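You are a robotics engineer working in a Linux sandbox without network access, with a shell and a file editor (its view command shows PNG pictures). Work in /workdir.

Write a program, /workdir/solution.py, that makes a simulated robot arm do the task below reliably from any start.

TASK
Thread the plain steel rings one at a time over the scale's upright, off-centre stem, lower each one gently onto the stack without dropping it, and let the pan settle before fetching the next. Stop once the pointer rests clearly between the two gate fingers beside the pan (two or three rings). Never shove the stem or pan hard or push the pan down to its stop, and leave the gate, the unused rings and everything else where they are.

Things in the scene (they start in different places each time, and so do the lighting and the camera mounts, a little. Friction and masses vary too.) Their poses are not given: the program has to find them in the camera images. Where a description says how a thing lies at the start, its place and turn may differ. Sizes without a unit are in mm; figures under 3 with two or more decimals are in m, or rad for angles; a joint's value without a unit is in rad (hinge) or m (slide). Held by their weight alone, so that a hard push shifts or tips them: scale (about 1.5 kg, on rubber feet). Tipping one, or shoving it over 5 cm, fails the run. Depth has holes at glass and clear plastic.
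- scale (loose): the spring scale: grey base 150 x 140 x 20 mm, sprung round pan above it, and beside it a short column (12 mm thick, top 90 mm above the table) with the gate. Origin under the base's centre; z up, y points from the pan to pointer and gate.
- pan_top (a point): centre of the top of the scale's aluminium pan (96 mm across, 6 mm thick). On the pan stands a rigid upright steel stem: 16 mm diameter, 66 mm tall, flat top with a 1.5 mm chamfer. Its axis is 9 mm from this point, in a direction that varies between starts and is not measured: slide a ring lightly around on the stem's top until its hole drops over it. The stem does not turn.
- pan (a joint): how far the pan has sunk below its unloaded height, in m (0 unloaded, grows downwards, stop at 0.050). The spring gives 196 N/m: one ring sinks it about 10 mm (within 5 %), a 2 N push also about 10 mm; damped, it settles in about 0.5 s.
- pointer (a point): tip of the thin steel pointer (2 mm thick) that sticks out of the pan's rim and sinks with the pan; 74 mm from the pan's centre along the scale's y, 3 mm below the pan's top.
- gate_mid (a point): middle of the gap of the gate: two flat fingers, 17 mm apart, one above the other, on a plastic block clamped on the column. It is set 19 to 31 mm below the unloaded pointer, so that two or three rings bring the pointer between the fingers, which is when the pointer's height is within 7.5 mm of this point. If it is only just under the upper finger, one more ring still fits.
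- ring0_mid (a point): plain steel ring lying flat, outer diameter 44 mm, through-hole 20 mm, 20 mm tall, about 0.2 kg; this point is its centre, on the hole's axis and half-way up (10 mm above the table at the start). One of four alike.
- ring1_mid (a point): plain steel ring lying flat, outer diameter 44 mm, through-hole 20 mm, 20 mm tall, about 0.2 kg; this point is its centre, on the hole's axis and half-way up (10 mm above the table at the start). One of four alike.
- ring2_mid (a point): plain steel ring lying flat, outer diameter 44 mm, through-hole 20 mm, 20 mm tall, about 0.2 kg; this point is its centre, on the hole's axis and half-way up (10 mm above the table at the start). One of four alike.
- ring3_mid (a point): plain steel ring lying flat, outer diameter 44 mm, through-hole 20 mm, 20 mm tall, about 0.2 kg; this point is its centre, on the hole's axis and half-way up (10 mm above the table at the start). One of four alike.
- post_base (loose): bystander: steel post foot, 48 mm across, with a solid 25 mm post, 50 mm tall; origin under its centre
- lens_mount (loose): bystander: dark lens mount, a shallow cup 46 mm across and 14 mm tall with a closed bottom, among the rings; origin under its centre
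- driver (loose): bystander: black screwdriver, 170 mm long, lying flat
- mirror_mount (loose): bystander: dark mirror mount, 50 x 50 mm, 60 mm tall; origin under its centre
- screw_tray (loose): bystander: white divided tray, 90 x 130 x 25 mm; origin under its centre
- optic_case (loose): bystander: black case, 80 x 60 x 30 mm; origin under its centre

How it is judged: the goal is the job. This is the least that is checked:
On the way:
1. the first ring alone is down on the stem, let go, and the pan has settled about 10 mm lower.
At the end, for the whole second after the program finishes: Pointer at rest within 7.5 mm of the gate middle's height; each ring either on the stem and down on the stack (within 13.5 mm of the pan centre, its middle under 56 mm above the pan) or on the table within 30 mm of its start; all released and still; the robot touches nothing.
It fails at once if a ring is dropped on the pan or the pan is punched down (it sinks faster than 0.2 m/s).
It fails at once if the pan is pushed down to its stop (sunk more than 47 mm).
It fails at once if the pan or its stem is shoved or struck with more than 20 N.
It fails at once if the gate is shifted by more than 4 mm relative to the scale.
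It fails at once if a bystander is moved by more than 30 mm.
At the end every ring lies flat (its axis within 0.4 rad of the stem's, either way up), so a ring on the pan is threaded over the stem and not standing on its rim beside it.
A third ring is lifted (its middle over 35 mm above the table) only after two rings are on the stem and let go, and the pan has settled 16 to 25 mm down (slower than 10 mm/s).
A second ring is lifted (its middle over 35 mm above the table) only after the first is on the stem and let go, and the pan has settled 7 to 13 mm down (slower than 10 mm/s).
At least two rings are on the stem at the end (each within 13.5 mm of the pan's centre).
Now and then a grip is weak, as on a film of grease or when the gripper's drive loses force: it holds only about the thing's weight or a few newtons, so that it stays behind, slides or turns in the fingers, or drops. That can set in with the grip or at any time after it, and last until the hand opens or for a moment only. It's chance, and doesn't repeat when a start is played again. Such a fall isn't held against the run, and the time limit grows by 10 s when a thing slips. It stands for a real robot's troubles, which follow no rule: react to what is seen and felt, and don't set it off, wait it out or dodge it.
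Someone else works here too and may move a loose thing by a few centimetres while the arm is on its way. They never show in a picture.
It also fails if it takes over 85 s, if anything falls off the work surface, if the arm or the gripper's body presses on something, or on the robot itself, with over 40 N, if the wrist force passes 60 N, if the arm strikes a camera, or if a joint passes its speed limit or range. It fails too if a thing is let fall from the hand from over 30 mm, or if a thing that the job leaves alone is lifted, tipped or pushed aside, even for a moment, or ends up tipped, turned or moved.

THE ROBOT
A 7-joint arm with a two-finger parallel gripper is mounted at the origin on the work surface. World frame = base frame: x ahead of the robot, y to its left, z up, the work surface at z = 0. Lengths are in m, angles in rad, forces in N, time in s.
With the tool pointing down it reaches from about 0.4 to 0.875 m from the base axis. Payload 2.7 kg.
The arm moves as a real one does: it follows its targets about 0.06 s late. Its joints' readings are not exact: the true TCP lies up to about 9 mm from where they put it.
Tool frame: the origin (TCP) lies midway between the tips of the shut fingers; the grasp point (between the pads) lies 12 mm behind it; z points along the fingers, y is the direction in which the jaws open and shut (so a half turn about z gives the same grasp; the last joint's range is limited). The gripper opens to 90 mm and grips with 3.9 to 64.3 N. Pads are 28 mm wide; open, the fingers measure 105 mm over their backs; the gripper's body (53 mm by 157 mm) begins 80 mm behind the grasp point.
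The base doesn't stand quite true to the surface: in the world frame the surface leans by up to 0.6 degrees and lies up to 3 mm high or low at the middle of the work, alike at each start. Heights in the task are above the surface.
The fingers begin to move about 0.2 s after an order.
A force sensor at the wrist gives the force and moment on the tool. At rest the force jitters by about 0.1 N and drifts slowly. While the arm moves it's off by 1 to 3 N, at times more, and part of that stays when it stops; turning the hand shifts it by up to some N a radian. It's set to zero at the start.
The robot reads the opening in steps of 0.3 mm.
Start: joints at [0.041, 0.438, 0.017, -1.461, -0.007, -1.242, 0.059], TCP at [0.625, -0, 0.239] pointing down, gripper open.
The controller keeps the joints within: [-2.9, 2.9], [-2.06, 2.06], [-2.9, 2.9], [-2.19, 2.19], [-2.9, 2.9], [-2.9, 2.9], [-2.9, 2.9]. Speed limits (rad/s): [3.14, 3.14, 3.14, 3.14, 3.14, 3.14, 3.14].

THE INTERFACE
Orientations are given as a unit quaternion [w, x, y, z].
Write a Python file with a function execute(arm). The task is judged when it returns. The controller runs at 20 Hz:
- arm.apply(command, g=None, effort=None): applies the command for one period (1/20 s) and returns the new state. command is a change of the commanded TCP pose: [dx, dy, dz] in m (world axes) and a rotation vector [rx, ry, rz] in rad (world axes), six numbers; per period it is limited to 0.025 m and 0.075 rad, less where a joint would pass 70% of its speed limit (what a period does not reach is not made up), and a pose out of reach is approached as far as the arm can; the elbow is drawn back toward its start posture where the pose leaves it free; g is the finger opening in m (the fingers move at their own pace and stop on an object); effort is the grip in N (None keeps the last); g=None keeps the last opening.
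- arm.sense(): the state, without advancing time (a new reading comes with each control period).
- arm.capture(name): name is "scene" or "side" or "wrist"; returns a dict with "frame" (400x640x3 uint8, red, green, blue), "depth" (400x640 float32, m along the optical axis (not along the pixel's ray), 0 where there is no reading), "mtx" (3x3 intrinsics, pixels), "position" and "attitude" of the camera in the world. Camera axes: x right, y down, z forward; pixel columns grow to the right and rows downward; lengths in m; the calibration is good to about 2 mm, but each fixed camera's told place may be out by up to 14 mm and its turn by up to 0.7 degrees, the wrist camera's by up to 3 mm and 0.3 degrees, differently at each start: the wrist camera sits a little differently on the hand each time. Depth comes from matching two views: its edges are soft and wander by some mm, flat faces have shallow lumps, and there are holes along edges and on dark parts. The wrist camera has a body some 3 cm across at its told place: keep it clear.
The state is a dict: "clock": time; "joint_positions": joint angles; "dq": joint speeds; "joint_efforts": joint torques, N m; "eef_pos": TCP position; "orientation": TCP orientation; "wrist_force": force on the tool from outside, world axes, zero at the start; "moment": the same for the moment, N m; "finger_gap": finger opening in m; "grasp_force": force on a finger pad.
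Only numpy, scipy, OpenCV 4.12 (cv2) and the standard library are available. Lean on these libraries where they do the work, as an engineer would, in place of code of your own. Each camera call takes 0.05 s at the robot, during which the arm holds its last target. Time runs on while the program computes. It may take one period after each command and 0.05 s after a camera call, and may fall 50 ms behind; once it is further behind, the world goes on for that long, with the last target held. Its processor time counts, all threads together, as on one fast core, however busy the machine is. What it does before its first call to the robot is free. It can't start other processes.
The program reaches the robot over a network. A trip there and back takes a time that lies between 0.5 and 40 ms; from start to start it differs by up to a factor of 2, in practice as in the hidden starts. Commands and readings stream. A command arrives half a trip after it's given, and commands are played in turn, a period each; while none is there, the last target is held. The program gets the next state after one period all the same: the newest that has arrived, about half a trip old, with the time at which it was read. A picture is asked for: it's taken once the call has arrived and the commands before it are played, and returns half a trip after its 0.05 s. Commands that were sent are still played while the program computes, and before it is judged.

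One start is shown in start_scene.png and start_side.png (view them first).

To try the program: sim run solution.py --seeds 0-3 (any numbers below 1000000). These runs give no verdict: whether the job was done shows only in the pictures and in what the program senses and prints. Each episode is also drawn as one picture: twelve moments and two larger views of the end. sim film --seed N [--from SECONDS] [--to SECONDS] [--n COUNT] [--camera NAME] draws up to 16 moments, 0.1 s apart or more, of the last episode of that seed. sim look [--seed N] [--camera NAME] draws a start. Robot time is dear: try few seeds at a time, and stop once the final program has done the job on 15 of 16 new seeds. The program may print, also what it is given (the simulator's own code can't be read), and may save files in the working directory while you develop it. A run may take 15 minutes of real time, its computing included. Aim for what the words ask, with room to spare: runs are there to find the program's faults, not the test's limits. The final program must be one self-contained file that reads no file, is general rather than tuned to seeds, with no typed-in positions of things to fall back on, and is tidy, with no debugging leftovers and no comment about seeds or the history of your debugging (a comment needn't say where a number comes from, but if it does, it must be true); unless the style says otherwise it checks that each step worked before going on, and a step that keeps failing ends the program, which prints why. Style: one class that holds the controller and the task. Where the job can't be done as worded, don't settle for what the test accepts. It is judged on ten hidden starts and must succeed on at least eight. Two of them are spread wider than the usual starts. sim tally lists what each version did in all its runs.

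View /workdir/start_scene.png

View /workdir/start_side.png

```bash
cd /workdir; ls -la; sim --help; sim run --help; nproc; python3 -c "import matplotlib; print(matplotlib.__version__)"
```

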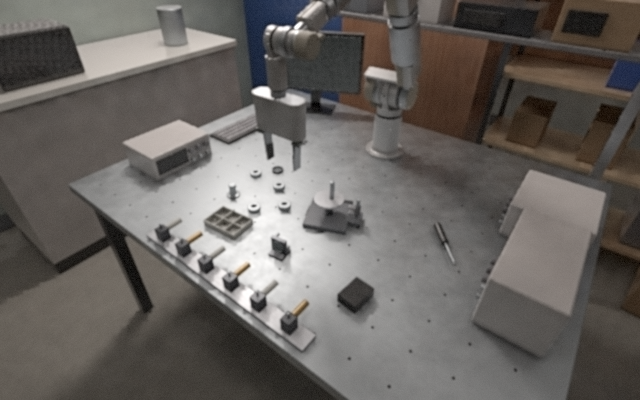

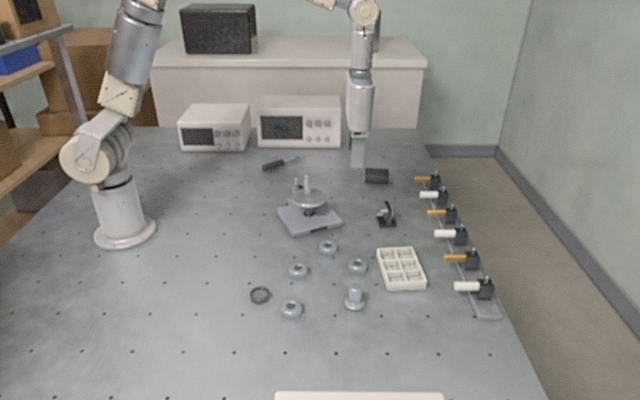

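```text
total 692
drwxr-xr-x  3 agent agent   4096 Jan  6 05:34 .
drwxr-xr-x 23 root  root    4096 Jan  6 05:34 ..
drwxr-xr-x  2 agent agent   4096 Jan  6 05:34 pics
-rw-r--r--  1 agent agent 340053 Jan  1  1970 start_scene.png
-rw-r--r--  1 agent agent 348277 Jan  1  1970 start_side.png
usage: sim [-h] {run,look,film,tally} ...

positional arguments:
  {run,look,film,tally}

options:
  -h, --help            show this help message and exit
usage: sim run [-h] [--seeds SEEDS] [--film] program

positional arguments:
  program

options:
  -h, --help     show this help message and exit
  --seeds SEEDS
  --film
4
Traceback (most recent call last):
  File "<string>", line 1, in <module>
    import matplotlib; print(matplotlib.__version__)
    ^^^^^^^^^^^^^^^^^
ModuleNotFoundError: No module named 'matplotlib'
```

```bash
cd /workdir; sim look --help; sim film --help; cat > probe.py <<'E'
import numpy as np, pickle
def execute(arm):
    s=arm.sense(); print(s)
    d={n:arm.capture(n) for n in ('scene','side','wrist')}
    for n in d: print(n,d[n]['mtx'],d[n]['position'],d[n]['attitude'])
    d['s']=s
    import glob
    pickle.dump(d,open('dat/p%d.pkl'%len(glob.glob('dat/p*')),'wb'))
E
mkdir -p dat; time sim run probe.py --seeds 0; ls dat pics; for i in 1 2 3 4 5 6; do sim look --seed $i --camera side; done
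```

```text
usage: sim look [-h] [--seed SEED] [--camera CAMERA]

options:
  -h, --help       show this help message and exit
  --seed SEED
  --camera CAMERA
usage: sim film [-h] [--seed SEED] [--from START] [--to STOP] [--n N]
                [--camera CAMERA]

options:
  -h, --help       show this help message and exit
  --seed SEED
  --from START
  --to STOP
  --n N
  --camera CAMERA
seed 0: ran (1.5 s)
  peaks (forces smoothed over 0.04 s; joint_speed as a share of its limit): {'wrist_N': 0.01, 'joint_speed': 0.0}
  printed:
    {'clock': 0.0, 'joint_positions': array([ 0.0410785 ,  0.43929049,  0.01657213, -1.46224073, -0.00727585,
           -1.24181366,  0.05851771]), 'dq': array([-0.00262299, -0.00101664, -0.00226363, -0.00030486,  0.00125795,
            0.00423282,  0.00044498]), 'joint_efforts': array([  0.22372902, -28.73462986,  -0.93261056,  15.25723716,
            -0.53513909,  -0.03874598,   0.04179225]), 'eef_pos': array([6.24589123e-01, 2.29296181e-05, 2.37609052e-01]), 'orientation': array([-3.35251079e-05,  9.99999638e-01, -3.88953930e-05, -8.48833866e-04]), 'wrist_force': array([0., 0., 0.]), 'moment': array([-0.00274562, -0.00177597, -0.00412985]), 'grasp_force': 0.0, 'finger_gap': 0.08966199999999999}
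    scene [[366.72638903   0.         316.64364294]
     [  0.         366.72638903 195.68771349]
     [  0.           0.           1.        ]] [1.24129718 0.62590887 0.81372737] [-0.18766291  0.37856604  0.81564862 -0.39520591]
    side [[429.83968841   0.         318.5540747 ]
     [  0.         429.83968841 204.13813065]
     [  0.           0.           1.        ]] [ 0.5447048  -0.97312747  0.65616218] [-0.49319435  0.86987415  0.00833477 -0.00297069]
    wrist [[395.54913517   0.         324.18710423]
     [  0.         395.54913517 198.86613151]
     [  0.           0.           1.        ]] [0.69179725 0.02227339 0.41730207] [ 0.08190438  0.70248145 -0.7022678  -0.08143352]
1 run
dat:
p0.pkl

pics:
picture: /workdir/pics/look_1.png
picture: /workdir/pics/look_2.png
picture: /workdir/pics/look_3.png
picture: /workdir/pics/look_4.png
picture: /workdir/pics/look_5.png
picture: /workdir/pics/look_6.png

real	0m2.480s
user	0m0.015s
sys	0m0.008s
```

```bash
cd /workdir; ls pics; python3 -c "
import cv2,numpy as np,pickle
im=[cv2.imread('pics/look_%d.png'%i) for i in range(1,7)]
print(im[0].shape)
cv2.imwrite('t.png',np.vstack([np.hstack(im[i:i+2]) for i in (0,2,4)]))
d=pickle.load(open('dat/p0.pkl','rb'))
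r=[]
from scipy.spatial.transform import Rotation as R
for n in ('wrist','side','scene'):
  c=d[n];K=c['mtx'];v,u=np.mgrid[:400,:640];z=c['depth']
  P=np.stack([(u-K[0,2])/K[0,0]*z,(v-K[1,2])/K[1,1]*z,z],-1)@R.from_quat(np.roll(c['attitude'],-1)).as_matrix().T+c['position']
  h=cv2.applyColorMap(np.clip((P[...,2]+.015)/.1*255,0,255).astype('u1'),cv2.COLORMAP_TURBO);h[z==0]=0
  r.append(np.hstack([c['frame'][...,::-1],h]))
cv2.imwrite('t2.png',np.vstack(r))
"
```

View /workdir/t.png

View /workdir/t2.png

```text
look_1.png
look_2.png
look_3.png
look_4.png
look_5.png
look_6.png
(400, 640, 3)
```

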